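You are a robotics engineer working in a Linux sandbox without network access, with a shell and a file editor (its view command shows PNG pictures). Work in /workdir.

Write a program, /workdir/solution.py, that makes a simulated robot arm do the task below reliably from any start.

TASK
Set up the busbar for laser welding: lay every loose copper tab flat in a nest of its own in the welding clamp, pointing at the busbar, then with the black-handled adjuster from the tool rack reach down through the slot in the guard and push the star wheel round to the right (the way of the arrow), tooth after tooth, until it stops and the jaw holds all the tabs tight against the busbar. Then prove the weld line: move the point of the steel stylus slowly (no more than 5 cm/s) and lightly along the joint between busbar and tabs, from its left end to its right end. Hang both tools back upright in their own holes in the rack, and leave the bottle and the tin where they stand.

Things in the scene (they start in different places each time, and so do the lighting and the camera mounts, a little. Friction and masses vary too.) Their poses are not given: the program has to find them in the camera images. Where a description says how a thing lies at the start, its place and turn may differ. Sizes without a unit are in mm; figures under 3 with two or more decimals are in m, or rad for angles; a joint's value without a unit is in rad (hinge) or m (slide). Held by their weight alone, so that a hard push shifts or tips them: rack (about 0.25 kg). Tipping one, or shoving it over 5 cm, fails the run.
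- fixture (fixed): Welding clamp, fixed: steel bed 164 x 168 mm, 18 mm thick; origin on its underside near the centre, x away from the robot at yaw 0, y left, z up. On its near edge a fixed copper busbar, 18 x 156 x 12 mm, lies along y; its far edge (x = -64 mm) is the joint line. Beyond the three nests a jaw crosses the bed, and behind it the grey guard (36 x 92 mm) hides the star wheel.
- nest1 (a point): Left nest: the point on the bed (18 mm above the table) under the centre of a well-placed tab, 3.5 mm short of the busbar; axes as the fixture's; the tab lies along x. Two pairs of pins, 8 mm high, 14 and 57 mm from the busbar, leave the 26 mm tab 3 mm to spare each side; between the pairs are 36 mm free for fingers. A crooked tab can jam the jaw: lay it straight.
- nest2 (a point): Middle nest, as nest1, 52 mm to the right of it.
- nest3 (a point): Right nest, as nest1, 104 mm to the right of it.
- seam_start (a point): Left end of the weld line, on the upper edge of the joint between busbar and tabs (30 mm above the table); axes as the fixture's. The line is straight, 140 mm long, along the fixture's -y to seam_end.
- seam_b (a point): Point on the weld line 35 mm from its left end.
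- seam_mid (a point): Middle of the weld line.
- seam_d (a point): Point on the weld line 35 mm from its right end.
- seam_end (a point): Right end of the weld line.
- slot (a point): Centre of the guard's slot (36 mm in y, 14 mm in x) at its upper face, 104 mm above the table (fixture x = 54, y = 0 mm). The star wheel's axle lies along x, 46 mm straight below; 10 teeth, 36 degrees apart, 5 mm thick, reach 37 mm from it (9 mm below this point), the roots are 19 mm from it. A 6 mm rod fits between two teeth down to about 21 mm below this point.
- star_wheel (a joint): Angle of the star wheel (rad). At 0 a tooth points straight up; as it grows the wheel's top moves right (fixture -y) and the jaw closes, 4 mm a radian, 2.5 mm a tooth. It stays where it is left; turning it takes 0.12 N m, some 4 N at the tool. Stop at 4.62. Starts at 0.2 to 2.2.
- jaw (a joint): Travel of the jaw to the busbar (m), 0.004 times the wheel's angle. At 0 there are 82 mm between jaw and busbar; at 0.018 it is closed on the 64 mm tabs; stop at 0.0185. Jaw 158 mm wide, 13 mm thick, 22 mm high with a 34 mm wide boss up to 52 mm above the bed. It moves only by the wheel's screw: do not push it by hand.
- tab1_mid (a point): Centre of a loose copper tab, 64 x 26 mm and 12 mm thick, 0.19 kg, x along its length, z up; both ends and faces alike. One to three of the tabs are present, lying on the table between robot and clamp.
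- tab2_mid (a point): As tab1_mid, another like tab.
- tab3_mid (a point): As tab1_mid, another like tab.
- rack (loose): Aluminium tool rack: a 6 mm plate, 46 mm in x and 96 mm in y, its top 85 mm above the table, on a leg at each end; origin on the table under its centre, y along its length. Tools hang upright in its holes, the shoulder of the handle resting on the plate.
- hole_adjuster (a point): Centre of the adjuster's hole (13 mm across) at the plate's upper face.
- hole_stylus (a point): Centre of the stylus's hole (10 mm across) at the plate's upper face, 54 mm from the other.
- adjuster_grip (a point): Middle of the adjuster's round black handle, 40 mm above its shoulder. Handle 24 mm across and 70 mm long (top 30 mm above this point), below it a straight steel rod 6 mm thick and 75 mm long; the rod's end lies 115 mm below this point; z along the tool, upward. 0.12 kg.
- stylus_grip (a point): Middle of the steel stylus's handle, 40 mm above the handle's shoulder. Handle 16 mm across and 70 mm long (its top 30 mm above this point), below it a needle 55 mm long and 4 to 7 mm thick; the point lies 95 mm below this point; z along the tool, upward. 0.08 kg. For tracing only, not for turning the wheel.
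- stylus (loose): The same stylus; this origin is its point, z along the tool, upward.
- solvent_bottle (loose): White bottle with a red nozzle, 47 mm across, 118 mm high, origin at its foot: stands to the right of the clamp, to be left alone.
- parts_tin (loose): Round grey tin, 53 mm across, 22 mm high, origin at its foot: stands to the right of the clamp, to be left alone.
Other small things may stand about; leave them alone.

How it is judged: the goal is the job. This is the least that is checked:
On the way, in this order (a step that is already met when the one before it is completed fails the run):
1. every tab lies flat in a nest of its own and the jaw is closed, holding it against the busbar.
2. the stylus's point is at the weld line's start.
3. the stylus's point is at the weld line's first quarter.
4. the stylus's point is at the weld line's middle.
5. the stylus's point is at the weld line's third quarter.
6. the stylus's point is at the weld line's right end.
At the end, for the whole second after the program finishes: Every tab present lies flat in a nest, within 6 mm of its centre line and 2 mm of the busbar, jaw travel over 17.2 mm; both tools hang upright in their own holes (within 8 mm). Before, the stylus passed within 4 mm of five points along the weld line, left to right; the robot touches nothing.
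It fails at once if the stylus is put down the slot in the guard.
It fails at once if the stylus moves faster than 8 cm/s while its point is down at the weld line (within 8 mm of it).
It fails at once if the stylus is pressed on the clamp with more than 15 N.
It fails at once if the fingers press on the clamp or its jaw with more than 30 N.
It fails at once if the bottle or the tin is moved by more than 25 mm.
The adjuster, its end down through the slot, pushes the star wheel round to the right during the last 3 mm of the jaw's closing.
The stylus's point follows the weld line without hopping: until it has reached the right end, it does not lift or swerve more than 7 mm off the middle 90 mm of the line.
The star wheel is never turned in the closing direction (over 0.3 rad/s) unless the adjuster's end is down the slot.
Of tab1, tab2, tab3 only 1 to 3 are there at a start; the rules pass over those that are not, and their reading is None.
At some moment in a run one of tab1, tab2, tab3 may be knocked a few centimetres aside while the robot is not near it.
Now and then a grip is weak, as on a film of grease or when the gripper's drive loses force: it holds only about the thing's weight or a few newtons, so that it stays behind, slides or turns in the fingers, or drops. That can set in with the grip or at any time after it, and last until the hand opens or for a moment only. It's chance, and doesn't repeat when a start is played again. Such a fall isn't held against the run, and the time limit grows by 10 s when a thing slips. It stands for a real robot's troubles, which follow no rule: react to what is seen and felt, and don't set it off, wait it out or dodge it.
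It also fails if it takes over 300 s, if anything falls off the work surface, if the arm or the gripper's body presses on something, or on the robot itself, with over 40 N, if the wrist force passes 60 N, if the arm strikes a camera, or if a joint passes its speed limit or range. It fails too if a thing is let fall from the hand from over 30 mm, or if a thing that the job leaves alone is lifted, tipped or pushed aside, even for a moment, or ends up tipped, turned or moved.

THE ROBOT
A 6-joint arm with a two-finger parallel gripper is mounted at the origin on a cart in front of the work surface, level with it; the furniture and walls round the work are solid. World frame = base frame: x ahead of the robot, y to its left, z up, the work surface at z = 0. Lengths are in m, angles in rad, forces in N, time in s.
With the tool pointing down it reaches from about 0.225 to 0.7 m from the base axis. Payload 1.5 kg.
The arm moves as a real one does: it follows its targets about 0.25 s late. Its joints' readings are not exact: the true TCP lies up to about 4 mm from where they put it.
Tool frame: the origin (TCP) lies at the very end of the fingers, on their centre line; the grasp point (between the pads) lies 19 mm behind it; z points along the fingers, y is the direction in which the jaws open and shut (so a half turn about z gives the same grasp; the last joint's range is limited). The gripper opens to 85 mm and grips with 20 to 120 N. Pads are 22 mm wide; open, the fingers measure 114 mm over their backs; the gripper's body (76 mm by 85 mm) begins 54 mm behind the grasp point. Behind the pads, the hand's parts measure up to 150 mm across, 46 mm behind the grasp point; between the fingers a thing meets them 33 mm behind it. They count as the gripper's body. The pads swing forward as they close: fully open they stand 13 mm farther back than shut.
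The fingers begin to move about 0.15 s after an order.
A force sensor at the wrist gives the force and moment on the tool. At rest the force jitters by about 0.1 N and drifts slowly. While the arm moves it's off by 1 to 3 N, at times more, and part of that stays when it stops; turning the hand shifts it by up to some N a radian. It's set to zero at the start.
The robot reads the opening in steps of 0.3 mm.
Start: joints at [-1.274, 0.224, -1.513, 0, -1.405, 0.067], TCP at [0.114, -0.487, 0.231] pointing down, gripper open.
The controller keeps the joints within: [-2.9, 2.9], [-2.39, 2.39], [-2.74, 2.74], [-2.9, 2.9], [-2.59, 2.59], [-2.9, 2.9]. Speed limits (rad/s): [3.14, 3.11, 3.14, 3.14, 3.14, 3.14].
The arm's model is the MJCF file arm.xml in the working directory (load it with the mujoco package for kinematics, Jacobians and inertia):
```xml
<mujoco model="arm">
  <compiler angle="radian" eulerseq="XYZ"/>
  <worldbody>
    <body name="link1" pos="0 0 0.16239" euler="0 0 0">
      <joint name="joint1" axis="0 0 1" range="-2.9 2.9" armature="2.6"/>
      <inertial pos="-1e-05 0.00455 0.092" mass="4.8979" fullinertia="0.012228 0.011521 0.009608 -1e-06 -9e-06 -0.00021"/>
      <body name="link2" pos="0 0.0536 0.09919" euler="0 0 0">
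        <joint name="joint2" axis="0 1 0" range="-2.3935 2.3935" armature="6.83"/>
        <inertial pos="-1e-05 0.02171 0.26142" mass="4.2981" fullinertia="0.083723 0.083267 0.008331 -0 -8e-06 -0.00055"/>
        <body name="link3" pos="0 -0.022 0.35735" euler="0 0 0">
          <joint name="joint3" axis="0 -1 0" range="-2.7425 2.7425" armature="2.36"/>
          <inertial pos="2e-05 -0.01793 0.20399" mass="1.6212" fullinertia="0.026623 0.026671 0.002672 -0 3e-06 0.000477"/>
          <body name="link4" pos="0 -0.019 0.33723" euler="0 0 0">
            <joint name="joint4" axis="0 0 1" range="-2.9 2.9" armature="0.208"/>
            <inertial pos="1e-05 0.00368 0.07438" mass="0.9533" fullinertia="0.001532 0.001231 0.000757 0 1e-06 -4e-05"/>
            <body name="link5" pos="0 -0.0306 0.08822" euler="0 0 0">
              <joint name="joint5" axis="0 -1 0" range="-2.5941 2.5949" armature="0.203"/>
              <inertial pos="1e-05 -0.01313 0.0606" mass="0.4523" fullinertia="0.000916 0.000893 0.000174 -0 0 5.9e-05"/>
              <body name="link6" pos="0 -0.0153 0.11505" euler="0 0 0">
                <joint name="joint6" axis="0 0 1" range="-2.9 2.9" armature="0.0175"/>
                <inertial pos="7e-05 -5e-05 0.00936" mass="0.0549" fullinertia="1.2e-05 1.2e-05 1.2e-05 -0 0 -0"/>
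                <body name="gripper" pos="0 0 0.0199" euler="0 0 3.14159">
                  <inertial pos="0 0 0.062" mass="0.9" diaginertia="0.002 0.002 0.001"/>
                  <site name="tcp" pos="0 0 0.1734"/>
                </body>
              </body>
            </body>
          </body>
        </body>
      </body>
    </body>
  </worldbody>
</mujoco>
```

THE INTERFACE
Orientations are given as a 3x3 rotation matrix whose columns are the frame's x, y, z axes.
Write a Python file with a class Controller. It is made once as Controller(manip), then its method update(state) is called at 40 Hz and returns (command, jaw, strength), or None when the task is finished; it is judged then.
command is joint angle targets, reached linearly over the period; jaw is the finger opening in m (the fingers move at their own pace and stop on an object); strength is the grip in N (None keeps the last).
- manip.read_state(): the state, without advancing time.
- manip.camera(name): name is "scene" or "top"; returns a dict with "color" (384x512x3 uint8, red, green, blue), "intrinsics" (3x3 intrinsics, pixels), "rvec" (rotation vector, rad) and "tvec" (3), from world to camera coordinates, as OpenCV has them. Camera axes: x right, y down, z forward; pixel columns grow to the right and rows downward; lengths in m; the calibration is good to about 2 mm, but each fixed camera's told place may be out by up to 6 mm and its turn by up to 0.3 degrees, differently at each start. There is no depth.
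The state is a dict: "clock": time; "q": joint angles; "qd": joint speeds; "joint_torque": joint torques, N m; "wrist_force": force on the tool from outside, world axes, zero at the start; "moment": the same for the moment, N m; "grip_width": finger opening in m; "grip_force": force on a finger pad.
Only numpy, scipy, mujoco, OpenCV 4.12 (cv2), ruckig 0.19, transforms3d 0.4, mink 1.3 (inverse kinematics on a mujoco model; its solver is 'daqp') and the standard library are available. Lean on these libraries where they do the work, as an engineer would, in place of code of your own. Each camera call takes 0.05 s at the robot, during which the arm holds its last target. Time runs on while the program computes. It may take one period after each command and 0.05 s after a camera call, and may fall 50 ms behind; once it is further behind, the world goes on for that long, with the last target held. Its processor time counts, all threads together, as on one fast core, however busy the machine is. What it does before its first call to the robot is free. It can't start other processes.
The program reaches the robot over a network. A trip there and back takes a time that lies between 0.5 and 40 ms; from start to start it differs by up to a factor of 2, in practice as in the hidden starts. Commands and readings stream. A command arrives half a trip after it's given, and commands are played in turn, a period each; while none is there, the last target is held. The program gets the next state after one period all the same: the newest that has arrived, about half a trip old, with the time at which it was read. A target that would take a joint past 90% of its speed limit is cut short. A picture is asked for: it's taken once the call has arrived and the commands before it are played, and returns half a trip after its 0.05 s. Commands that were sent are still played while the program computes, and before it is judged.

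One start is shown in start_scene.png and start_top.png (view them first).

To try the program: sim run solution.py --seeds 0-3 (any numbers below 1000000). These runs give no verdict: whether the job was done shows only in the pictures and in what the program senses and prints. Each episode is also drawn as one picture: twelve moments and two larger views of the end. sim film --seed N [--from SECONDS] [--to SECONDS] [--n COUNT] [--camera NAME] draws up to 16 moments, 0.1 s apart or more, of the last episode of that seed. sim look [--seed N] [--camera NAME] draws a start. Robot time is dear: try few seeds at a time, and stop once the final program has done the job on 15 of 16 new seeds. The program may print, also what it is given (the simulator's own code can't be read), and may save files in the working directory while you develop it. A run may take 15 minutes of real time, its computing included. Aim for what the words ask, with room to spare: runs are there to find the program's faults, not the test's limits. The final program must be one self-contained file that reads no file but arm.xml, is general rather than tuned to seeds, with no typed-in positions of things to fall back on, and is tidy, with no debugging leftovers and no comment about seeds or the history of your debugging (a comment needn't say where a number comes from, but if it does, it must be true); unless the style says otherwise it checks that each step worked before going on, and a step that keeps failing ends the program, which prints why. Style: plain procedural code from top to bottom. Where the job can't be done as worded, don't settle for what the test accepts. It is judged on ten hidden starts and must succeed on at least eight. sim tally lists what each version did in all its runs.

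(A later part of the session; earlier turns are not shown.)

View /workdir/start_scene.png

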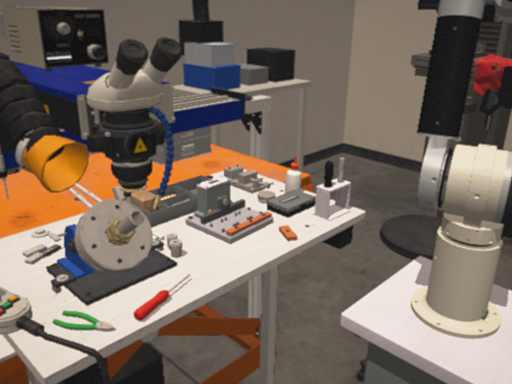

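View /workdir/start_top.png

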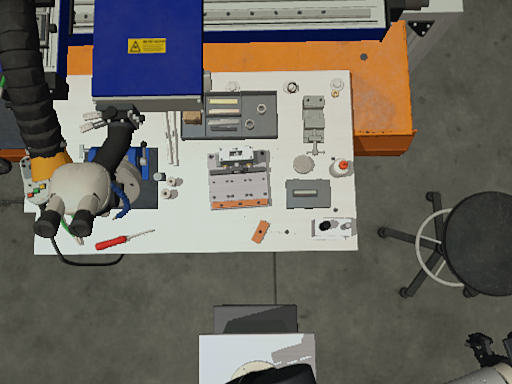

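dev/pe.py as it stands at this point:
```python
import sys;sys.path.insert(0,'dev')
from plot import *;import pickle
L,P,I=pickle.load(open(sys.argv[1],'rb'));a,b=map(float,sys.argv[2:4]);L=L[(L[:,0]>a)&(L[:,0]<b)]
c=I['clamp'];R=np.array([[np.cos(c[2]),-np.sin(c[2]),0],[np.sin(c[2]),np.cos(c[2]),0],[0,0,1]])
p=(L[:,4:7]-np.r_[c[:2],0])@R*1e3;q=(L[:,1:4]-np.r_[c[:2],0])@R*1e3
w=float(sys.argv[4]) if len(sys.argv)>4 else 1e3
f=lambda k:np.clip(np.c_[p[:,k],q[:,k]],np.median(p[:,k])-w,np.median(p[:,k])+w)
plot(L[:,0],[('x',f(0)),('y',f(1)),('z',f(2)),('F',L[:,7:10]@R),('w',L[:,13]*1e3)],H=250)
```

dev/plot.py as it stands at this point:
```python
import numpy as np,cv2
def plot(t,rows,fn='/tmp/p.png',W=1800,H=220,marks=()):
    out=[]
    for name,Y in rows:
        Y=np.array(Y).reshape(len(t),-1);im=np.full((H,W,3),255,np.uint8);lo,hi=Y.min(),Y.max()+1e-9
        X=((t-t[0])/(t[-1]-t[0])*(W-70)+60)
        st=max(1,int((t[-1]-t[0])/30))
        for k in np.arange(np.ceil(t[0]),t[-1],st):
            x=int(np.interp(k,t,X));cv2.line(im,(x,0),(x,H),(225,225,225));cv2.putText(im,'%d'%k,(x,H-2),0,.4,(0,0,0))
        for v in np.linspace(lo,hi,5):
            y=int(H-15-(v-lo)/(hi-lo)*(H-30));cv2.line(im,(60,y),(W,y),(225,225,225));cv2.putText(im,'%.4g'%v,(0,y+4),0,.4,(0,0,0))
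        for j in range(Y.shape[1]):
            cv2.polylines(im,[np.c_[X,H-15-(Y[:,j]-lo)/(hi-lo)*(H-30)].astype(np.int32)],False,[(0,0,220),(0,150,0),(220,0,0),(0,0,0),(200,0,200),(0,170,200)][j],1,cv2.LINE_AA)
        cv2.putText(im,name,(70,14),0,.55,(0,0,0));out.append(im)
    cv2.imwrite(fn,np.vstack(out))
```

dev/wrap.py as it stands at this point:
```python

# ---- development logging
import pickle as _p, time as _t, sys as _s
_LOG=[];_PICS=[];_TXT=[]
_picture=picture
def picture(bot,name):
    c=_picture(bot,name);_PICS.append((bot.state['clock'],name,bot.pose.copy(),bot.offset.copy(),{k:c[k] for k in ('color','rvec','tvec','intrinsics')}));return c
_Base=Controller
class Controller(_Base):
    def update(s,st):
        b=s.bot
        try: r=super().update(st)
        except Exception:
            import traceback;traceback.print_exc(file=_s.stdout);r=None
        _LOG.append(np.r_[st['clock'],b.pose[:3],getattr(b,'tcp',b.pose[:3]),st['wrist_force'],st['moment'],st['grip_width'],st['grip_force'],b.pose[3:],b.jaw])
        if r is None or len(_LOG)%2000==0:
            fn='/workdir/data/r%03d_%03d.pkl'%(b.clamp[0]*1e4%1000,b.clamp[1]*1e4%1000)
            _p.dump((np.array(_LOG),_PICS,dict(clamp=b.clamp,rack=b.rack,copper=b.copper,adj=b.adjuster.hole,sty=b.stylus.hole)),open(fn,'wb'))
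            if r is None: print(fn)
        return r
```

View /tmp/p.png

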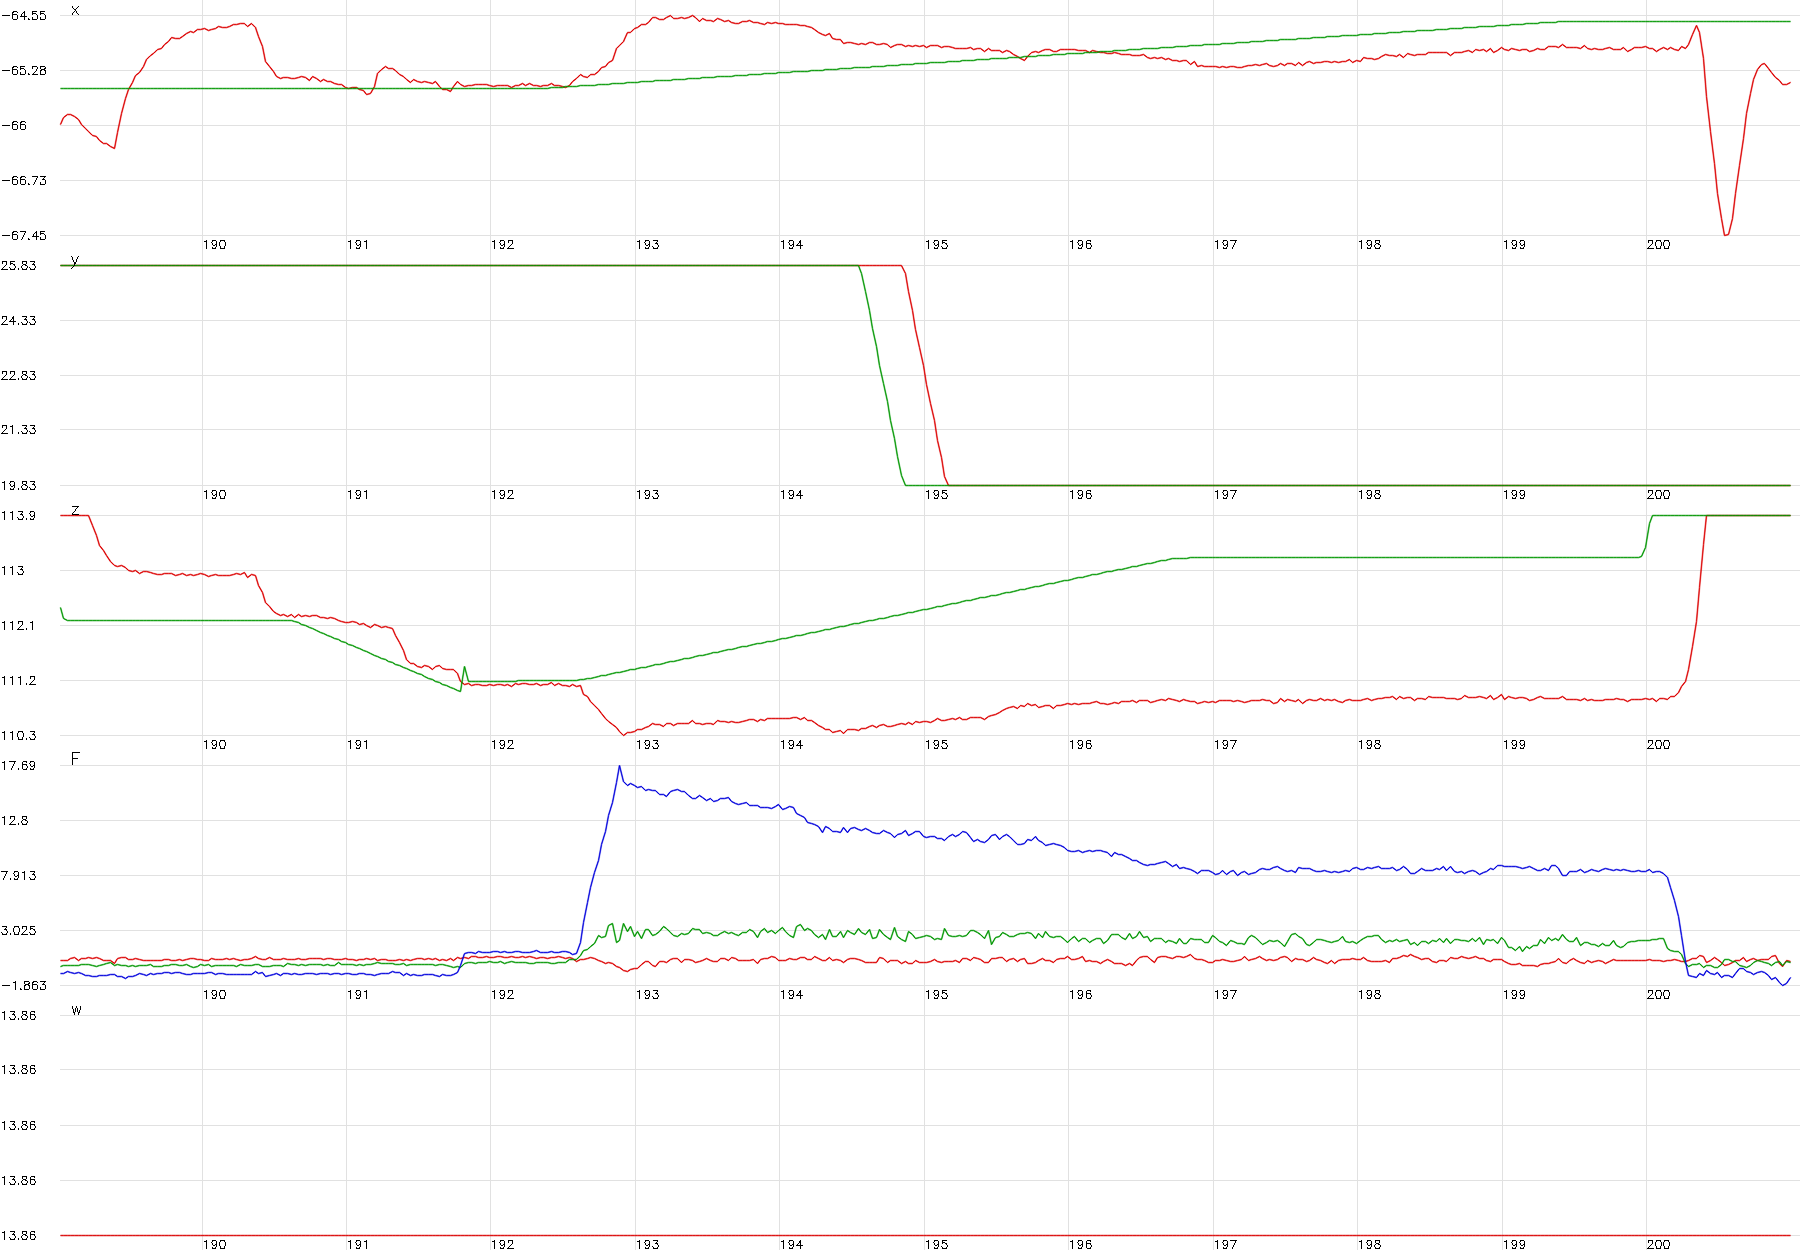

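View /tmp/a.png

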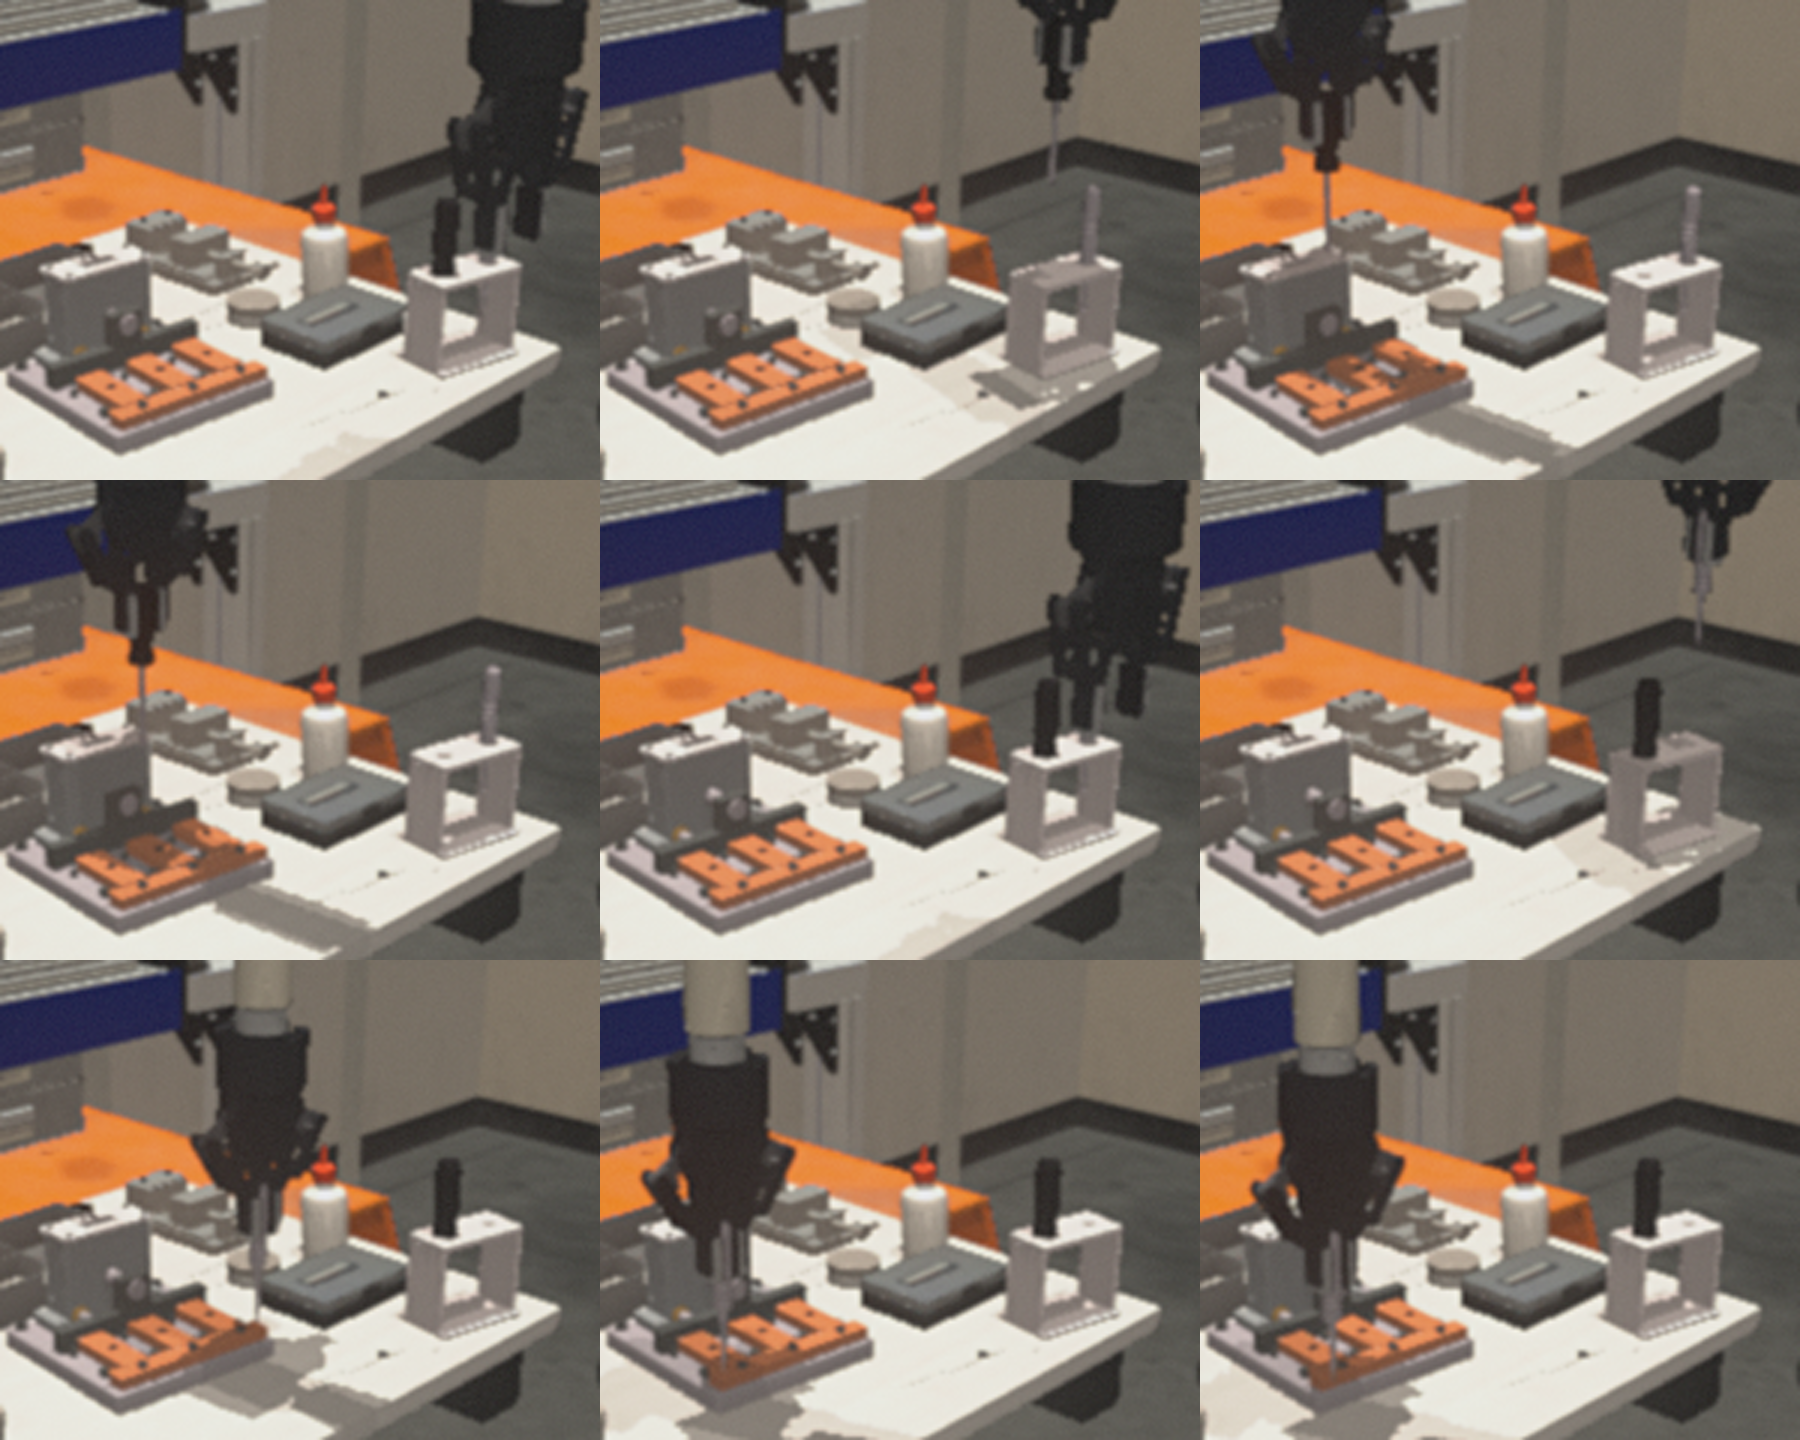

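```bash
cd /workdir; cat > dev/exp2.py <<'E'

_Q=[]
def job(bot):
    t0=_t.time()
    cam = picture(bot, "top")
    bot.clamp, bot.copper = find_clamp(cam)
    find_rack(bot, cam)
    yield from calibrate(bot)
    left=axis(bot.clamp,0,1)
    ys=[]
    for sg in (1,-1):
        st=clamp_pose(bot,-0.05,sg*0.002,0.022)
        if sg==1: yield from travel(bot,st,0.12)
        ys.append((yield from touch_clamp(bot,st,sg*left,0.012,0.006,'pin'))[1])
    say(bot,f'pins {ys} {np.mean(ys)}')
    # free-air trace
    a=clamp_pose(bot,-0.064,0.07,0.111);b=clamp_pose(bot,-0.064,-0.07,0.111)
    yield from travel(bot,a,0.125)
    yield from wait(bot,.7)
    yield from move(bot,b,0.03)
    yield from wait(bot,.7)
    yield from move(bot,shifted(b,UP*.006),0.003)
    yield from wait(bot,.7)
    yield from move(bot,shifted(b,-UP*.003),0.003)
    yield from wait(bot,.7)
    print('wall',_t.time()-t0)
E
sed -i 's/b.pose\[3:\],b.jaw\])/b.pose[3:],b.jaw,b.arm.q,st["q"],st["joint_torque"]])/' dev/wrap.py
cat solution.py dev/wrap.py dev/exp2.py > dev/run.py; uptime; time sim run dev/run.py --seeds 3; uptime
```

```text
 07:32:47 up 38 min,  0 users,  load average: 0.09, 0.51, 0.60
seed 3: ran (49.51 s, 0.22 s of it while the program computed)
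  peaks (forces smoothed over 0.04 s; joint_speed as a share of its limit): {'wrist_N': 11.1, 'joint_speed': 0.28}
  printed:
      25.4 s  calibrated: offset [-0.3 10.2 -0.4] mm, turn 0.34 sides 0.1102
      33.2 s  pins [np.float64(0.0067793549834136765), np.float64(-0.01244467112862727)] -0.0028326580726067965
    wall 130.5893120765686
    /workdir/data/r877_266.pkl
seed 3 drawn, picture: /workdir/pics/film_22_3.png
1 run
 07:36:01 up 41 min,  0 users,  load average: 1.12, 0.82, 0.71

real	3m13.441s
user	0m0.060s
sys	0m0.010s
```

```bash
cd /workdir; python dev/pe.py data/r877_266.pkl 17 34 80; cp /tmp/p.png /tmp/q.png; python - <<'E'
import sys;sys.path.insert(0,'dev')
from plot import *;import pickle
L,P,I=pickle.load(open('data/r877_266.pkl','rb'));L=L[L[:,0]>34.5]
C,Q,T=L[:,18:24],L[:,24:30],L[:,30:36]
rows=[]
Cd=np.array([np.interp(L[:,0]-.26,L[:,0],C[:,j]) for j in range(6)]).T
for j in (1,2,4):
    rows+=[('q%d mrad'%(j+1),np.c_[Q[:,j],C[:,j]]*1e3),('err',np.clip((Cd-Q)[:,j]*1e3,-8,8)),('tau',T[:,j])]
plot(L[:,0],rows,H=160)
E
```

View /tmp/p.png

View /tmp/q.png

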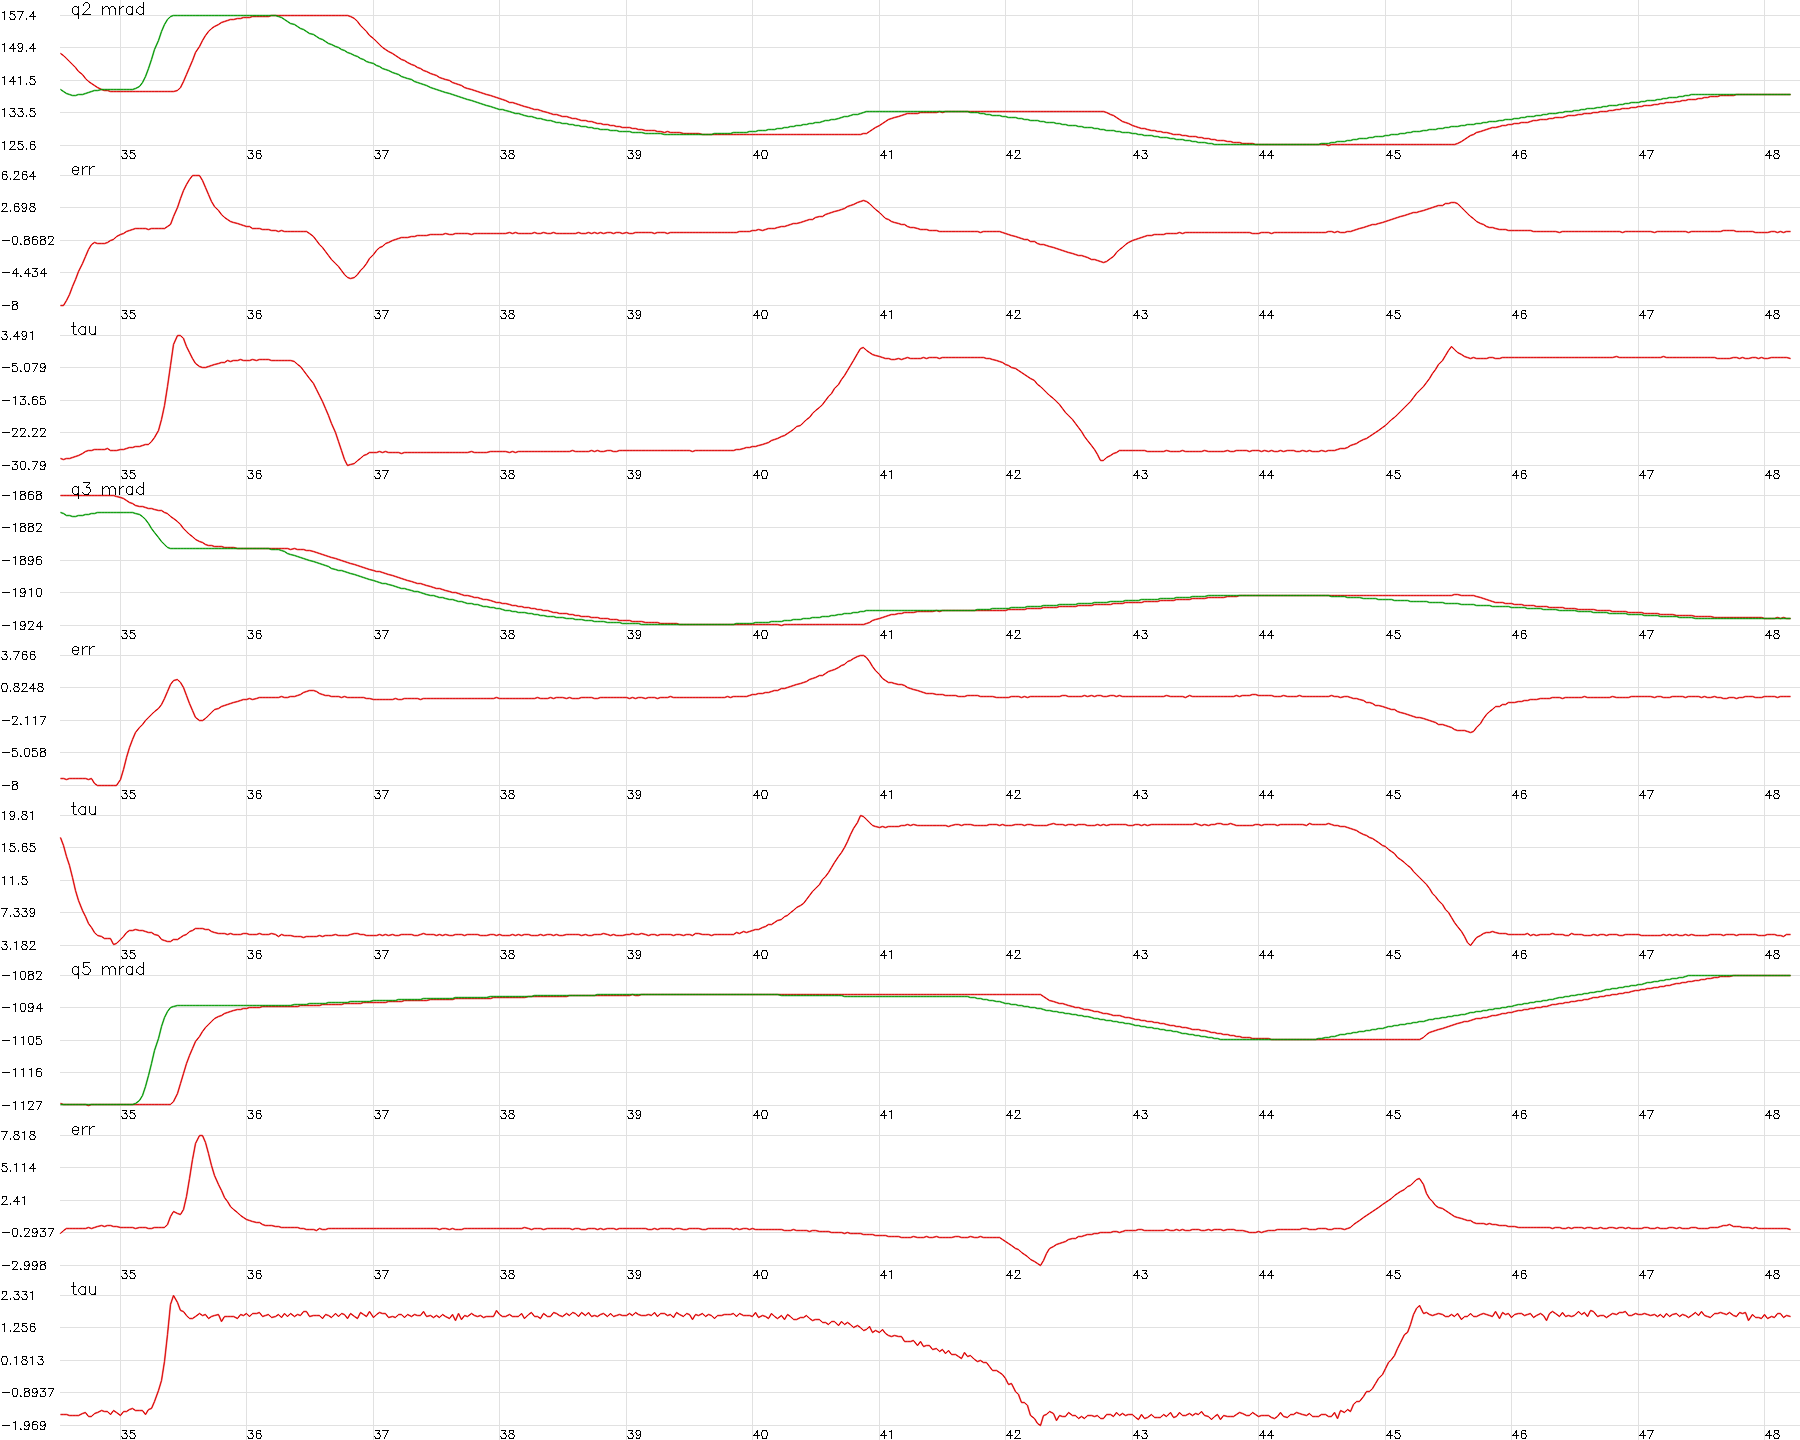

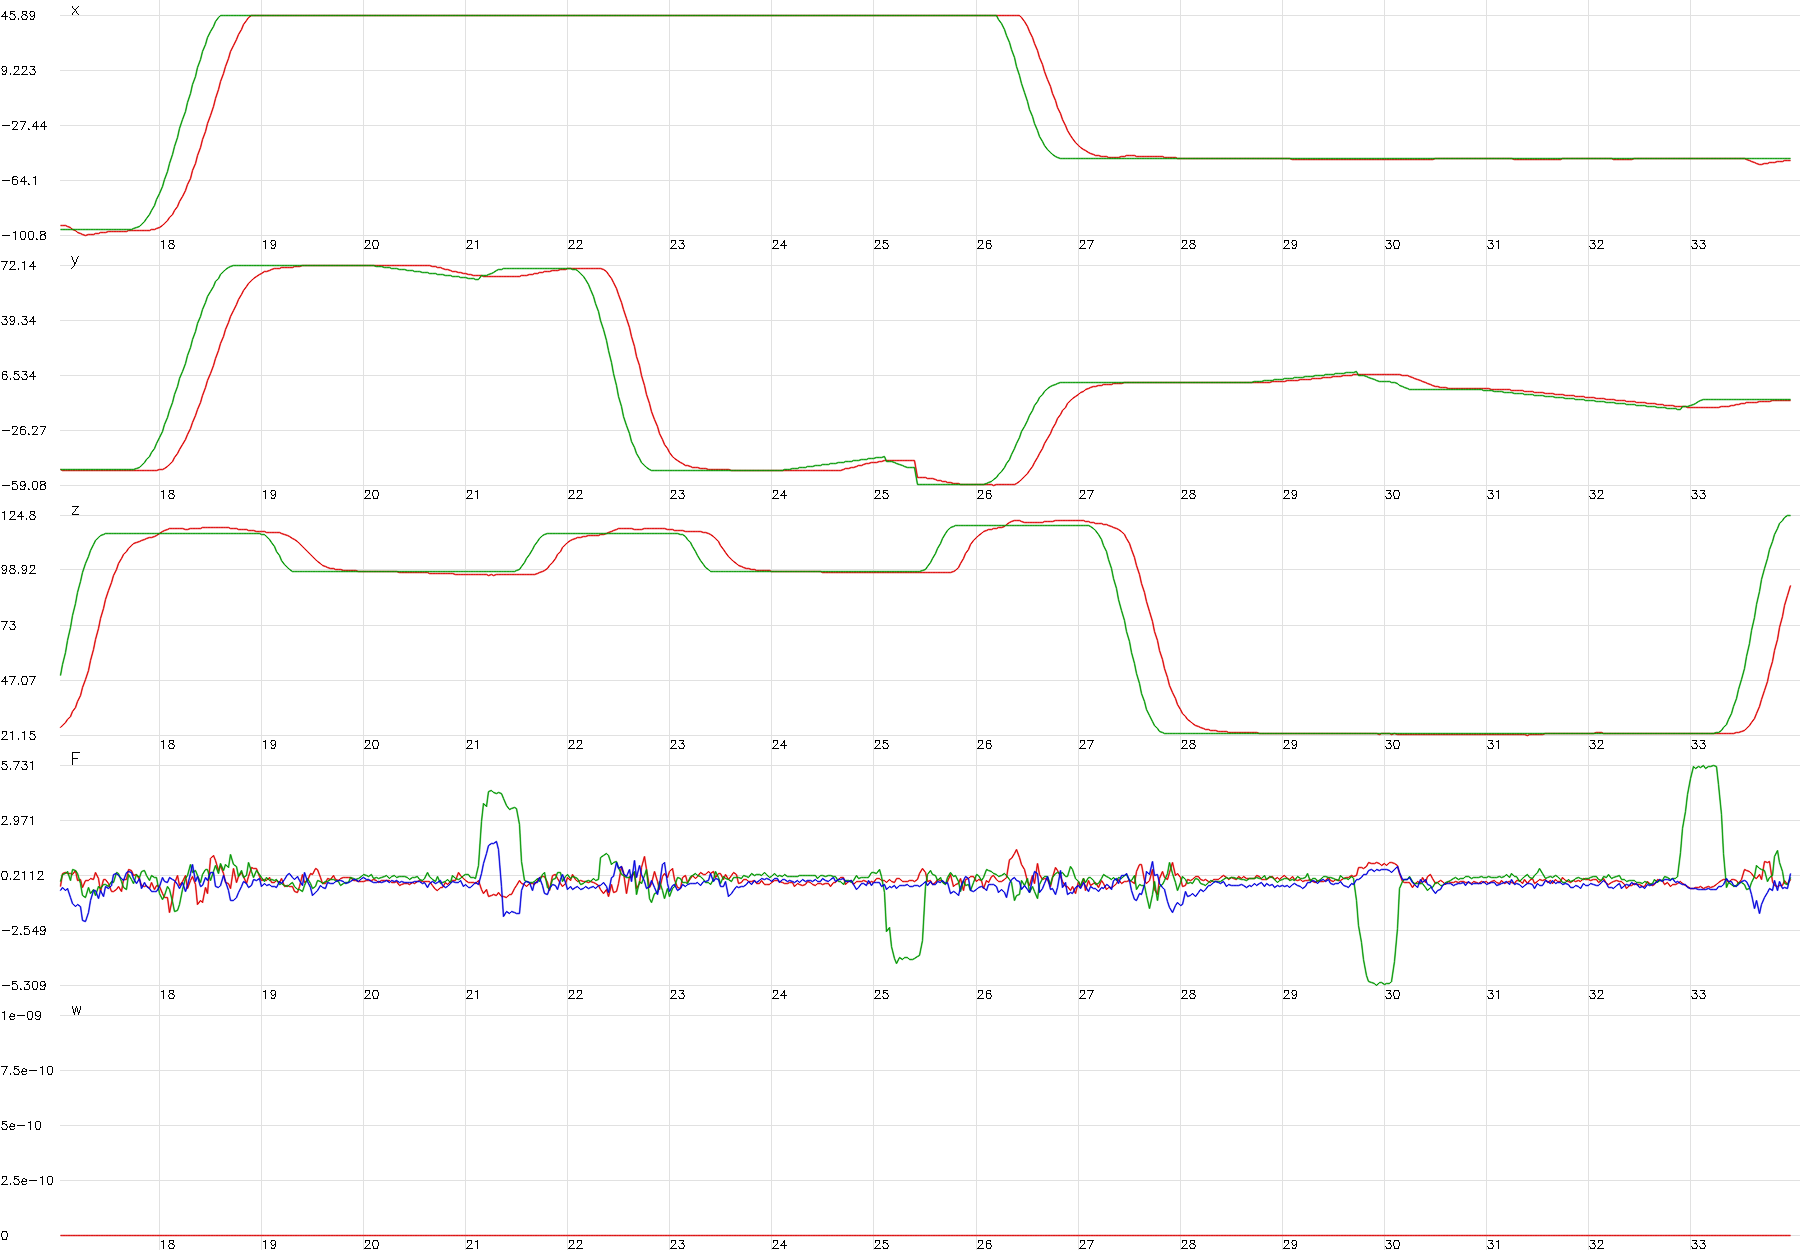

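```bash
cd /workdir; python - <<'E'
import pickle,numpy as np
np.set_printoptions(suppress=True,linewidth=200,precision=3)
L,P,I=pickle.load(open('data/r877_266.pkl','rb'))
c=I['clamp'];R=np.array([[np.cos(c[2]),-np.sin(c[2]),0],[np.sin(c[2]),np.cos(c[2]),0],[0,0,1]])
for a,b in ((21.05,21.5),(25.0,25.4),(29.55,30),(32.0,33.2)):
  for l in L[(L[:,0]>a)&(L[:,0]<b)][::2]: print('%.2f'%l[0],((l[4:7]-np.r_[c[:2],0])@R*1e3).round(2),(l[7:10]@R).round(1),l[10:13]@R,l[13]*1e3,l[14].round(1),l[24:30].round(4)[[0,3,5]])
  print()
E
```

```bash
cd /workdir; sim film --seed 3 --from 29.7 --to 33.1 --n 2 --camera scene
```

```text
21.07 [53.6  66.17 96.72] [-0.2  0.1 -0.3] [ 0.003  0.006 -0.01 ] 0.0 0.0 [0.233 0.    0.214]
21.12 [53.55 65.75 96.62] [-0.1  0.7 -0.2] [ 0.122 -0.001  0.002] -0.0 0.3 [0.232 0.    0.213]
21.18 [53.6  65.54 96.57] [-0.7  3.8  0.8] [0.706 0.109 0.004] -0.0 2.0 [0.232 0.001 0.212]
21.23 [53.58 65.54 96.55] [-0.9  4.4  1.7] [ 0.773  0.133 -0.008] -0.0 2.3 [0.231 0.001 0.211]
21.27 [53.61 65.54 96.56] [-0.8  4.3  1.8] [ 0.772  0.106 -0.009] -0.0 2.4 [0.231 0.001 0.211]
21.32 [53.59 65.53 96.57] [-0.7  4.4  1.5] [ 0.78   0.11  -0.013] -0.0 2.3 [0.231 0.001 0.211]
21.38 [53.58 65.56 96.68] [-0.9  4.  -1.9] [0.797 0.127 0.005] -0.0 1.6 [0.231 0.001 0.211]
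21.43 [53.62 65.54 96.79] [-0.8  3.5 -1.7] [ 0.693  0.145 -0.01 ] -0.0 1.4 [0.231 0.001 0.211]
21.48 [53.63 65.53 96.8 ] [-0.4  3.6 -1.6] [0.67  0.069 0.006] -0.0 1.3 [0.231 0.001 0.213]

25.02 [ 53.89 -45.39  97.66] [ 0.   0.3 -0.1] [ 0.019  0.004 -0.   ] 0.0 0.0 [ 0.029 -0.     0.01 ]
25.07 [ 53.85 -44.86  97.63] [-0.   0.2 -0.4] [0.004 0.005 0.006] 0.0 0.0 [ 0.03  -0.     0.011]
25.12 [ 53.87 -44.56  97.61] [-0.1 -2.6 -0.5] [-0.532 -0.001  0.024] -0.0 1.4 [ 0.031 -0.001  0.012]
25.18 [ 53.89 -44.58  97.61] [-0.1 -3.4 -0.4] [-0.695 -0.012  0.027] -0.0 1.9 [ 0.031 -0.001  0.013]
25.23 [ 53.87 -44.57  97.62] [ 0.  -4.2 -0.5] [-0.838 -0.019  0.036] -0.0 2.2 [ 0.031 -0.002  0.013]
25.27 [ 53.88 -44.58  97.62] [-0.1 -4.  -0.3] [-0.796 -0.019  0.026] -0.0 2.1 [ 0.031 -0.002  0.013]
25.32 [ 53.89 -44.58  97.62] [-0.1 -3.9 -0.3] [-0.79  -0.011  0.029] -0.0 2.1 [ 0.031 -0.002  0.013]
25.38 [ 53.88 -44.55  97.61] [-0.1 -4.  -0.4] [-0.797 -0.011  0.035] -0.0 2.1 [ 0.031 -0.002  0.013]

29.57 [-50.43   5.82  21.74] [-0.1  0.2 -0.1] [-0.     0.001 -0.002] 0.0 0.0 [ 0.171 -0.     0.152]
29.62 [-50.43   6.15  21.71] [ 0.1  0.  -0.4] [ 0.01  -0.004  0.011] 0.0 0.0 [ 0.172 -0.     0.153]
29.68 [-50.5    6.44  21.69] [ 0.2  0.1 -0.2] [ 0.014 -0.002  0.   ] 0.0 0.0 [ 0.173 -0.     0.154]
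29.73 [-50.51   6.68  21.65] [ 0.2 -1.1 -0. ] [-0.23  -0.035  0.005] -0.0 0.6 [ 0.173 -0.     0.154]
29.77 [-50.52   6.85  21.65] [ 0.6 -3.2  0.1] [-0.636 -0.082  0.006] -0.0 1.7 [ 0.174 -0.     0.155]
29.82 [-50.53   6.96  21.66] [ 0.6 -4.8  0.2] [-0.929 -0.121 -0.014] -0.0 2.5 [ 0.174 -0.     0.156]
29.88 [-50.54   6.96  21.63] [ 0.8 -5.2  0.5] [-0.998 -0.13   0.002] -0.0 2.6 [ 0.174 -0.     0.156]
29.93 [-50.51   6.98  21.65] [ 0.9 -5.3  0.5] [-1.01  -0.137 -0.006] -0.0 2.6 [ 0.174 -0.     0.156]
29.98 [-50.56   6.97  21.63] [ 0.7 -5.2  0.5] [-1.003 -0.134 -0.014] -0.0 2.6 [ 0.174 -0.     0.156]

32.02 [-49.65  -6.9   22.09] [-0.1  0.1 -0.2] [0.004 0.002 0.002] 0.0 0.0 [0.142 0.001 0.123]
32.08 [-49.61  -7.19  22.11] [-0.   0.1 -0.3] [ 0.008  0.01  -0.001] 0.0 0.0 [0.141 0.001 0.122]
32.12 [-49.59  -7.48  22.11] [-0.1 -0.1 -0.2] [-0.004  0.009 -0.004] 0.0 0.0 [0.14  0.001 0.121]
32.17 [-49.77  -7.81  22.02] [-0.2  0.1 -0.2] [0.005 0.012 0.   ] 0.0 0.0 [0.14  0.001 0.121]
32.23 [-50.07  -8.18  21.86] [-0.2  0.  -0.4] [-0.001  0.007 -0.007] 0.0 0.0 [0.139 0.001 0.12 ]
32.27 [-50.16  -8.47  21.81] [-0.1  0.1 -0.3] [0.002 0.012 0.006] 0.0 0.0 [0.138 0.001 0.119]
32.33 [-50.12  -8.73  21.83] [-0.1 -0.  -0.5] [0.009 0.011 0.002] 0.0 0.0 [0.138 0.001 0.119]
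32.38 [-50.14  -9.06  21.82] [-0.5 -0.1 -0.3] [0.003 0.008 0.001] 0.0 0.0 [0.137 0.001 0.118]
32.42 [-50.11  -9.35  21.83] [-0.3 -0.1 -0.2] [0.002 0.008 0.001] 0.0 0.0 [0.136 0.001 0.117]
32.48 [-50.09  -9.64  21.84] [-0.3 -0.1 -0.2] [ 0.006  0.004 -0.011] 0.0 0.0 [0.136 0.001 0.117]
32.52 [-50.07  -9.95  21.86] [-0.3 -0.2 -0.4] [ 0.004  0.014 -0.005] 0.0 0.0 [0.135 0.001 0.116]
32.58 [-50.01 -10.24  21.9 ] [-0.1 -0.2 -0.3] [0.    0.013 0.005] 0.0 0.0 [0.134 0.001 0.115]
32.62 [-50.01 -10.54  21.9 ] [-0.3 -0.2 -0.3] [-0.002  0.007 -0.003] 0.0 0.0 [0.134 0.001 0.115]
32.67 [-49.97 -10.94  21.93] [ 0.  -0.2 -0.1] [-0.009  0.006 -0.   ] 0.0 0.0 [0.133 0.    0.114]
32.73 [-49.94 -11.34  21.95] [-0.1 -0.1 -0.1] [0.01  0.002 0.003] 0.0 0.0 [ 0.132 -0.     0.113]
32.77 [-49.93 -11.65  21.95] [-0.2  0.1 -0. ] [ 0.002  0.011 -0.005] 0.0 0.0 [ 0.132 -0.     0.113]
32.83 [-49.93 -11.95  21.94] [-0.3  0.   0. ] [0.    0.004 0.005] 0.0 0.0 [ 0.131 -0.     0.112]
32.88 [-49.92 -12.25  21.97] [-0.2  0.1 -0.1] [0.039 0.002 0.001] -0.0 0.1 [ 0.13  -0.     0.111]
32.92 [-49.91 -12.44  21.96] [-0.2  2.5 -0.3] [ 0.506  0.033 -0.009] -0.0 1.3 [ 0.13 -0.    0.11]
32.98 [-49.89 -12.56  21.97] [-0.4  4.2 -0.4] [ 0.83   0.057 -0.001] -0.0 2.2 [0.129 0.    0.11 ]
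33.02 [-49.87 -12.63  21.99] [-0.4  5.7 -0.4] [1.072 0.073 0.001] -0.0 2.8 [0.129 0.    0.109]
33.08 [-49.88 -12.64  21.99] [-0.4  5.7 -0.5] [ 1.065  0.071 -0.008] -0.0 2.8 [0.129 0.    0.109]
33.12 [-49.9  -12.61  21.97] [-0.5  5.7 -0.5] [ 1.058  0.072 -0.002] -0.0 2.8 [0.129 0.    0.109]
33.17 [-49.88 -12.6   22.  ] [-0.4  5.7 -0.5] [1.046 0.068 0.   ] -0.0 2.8 [0.129 0.    0.109]
```

```text
picture: /workdir/pics/part_0_3.png
```

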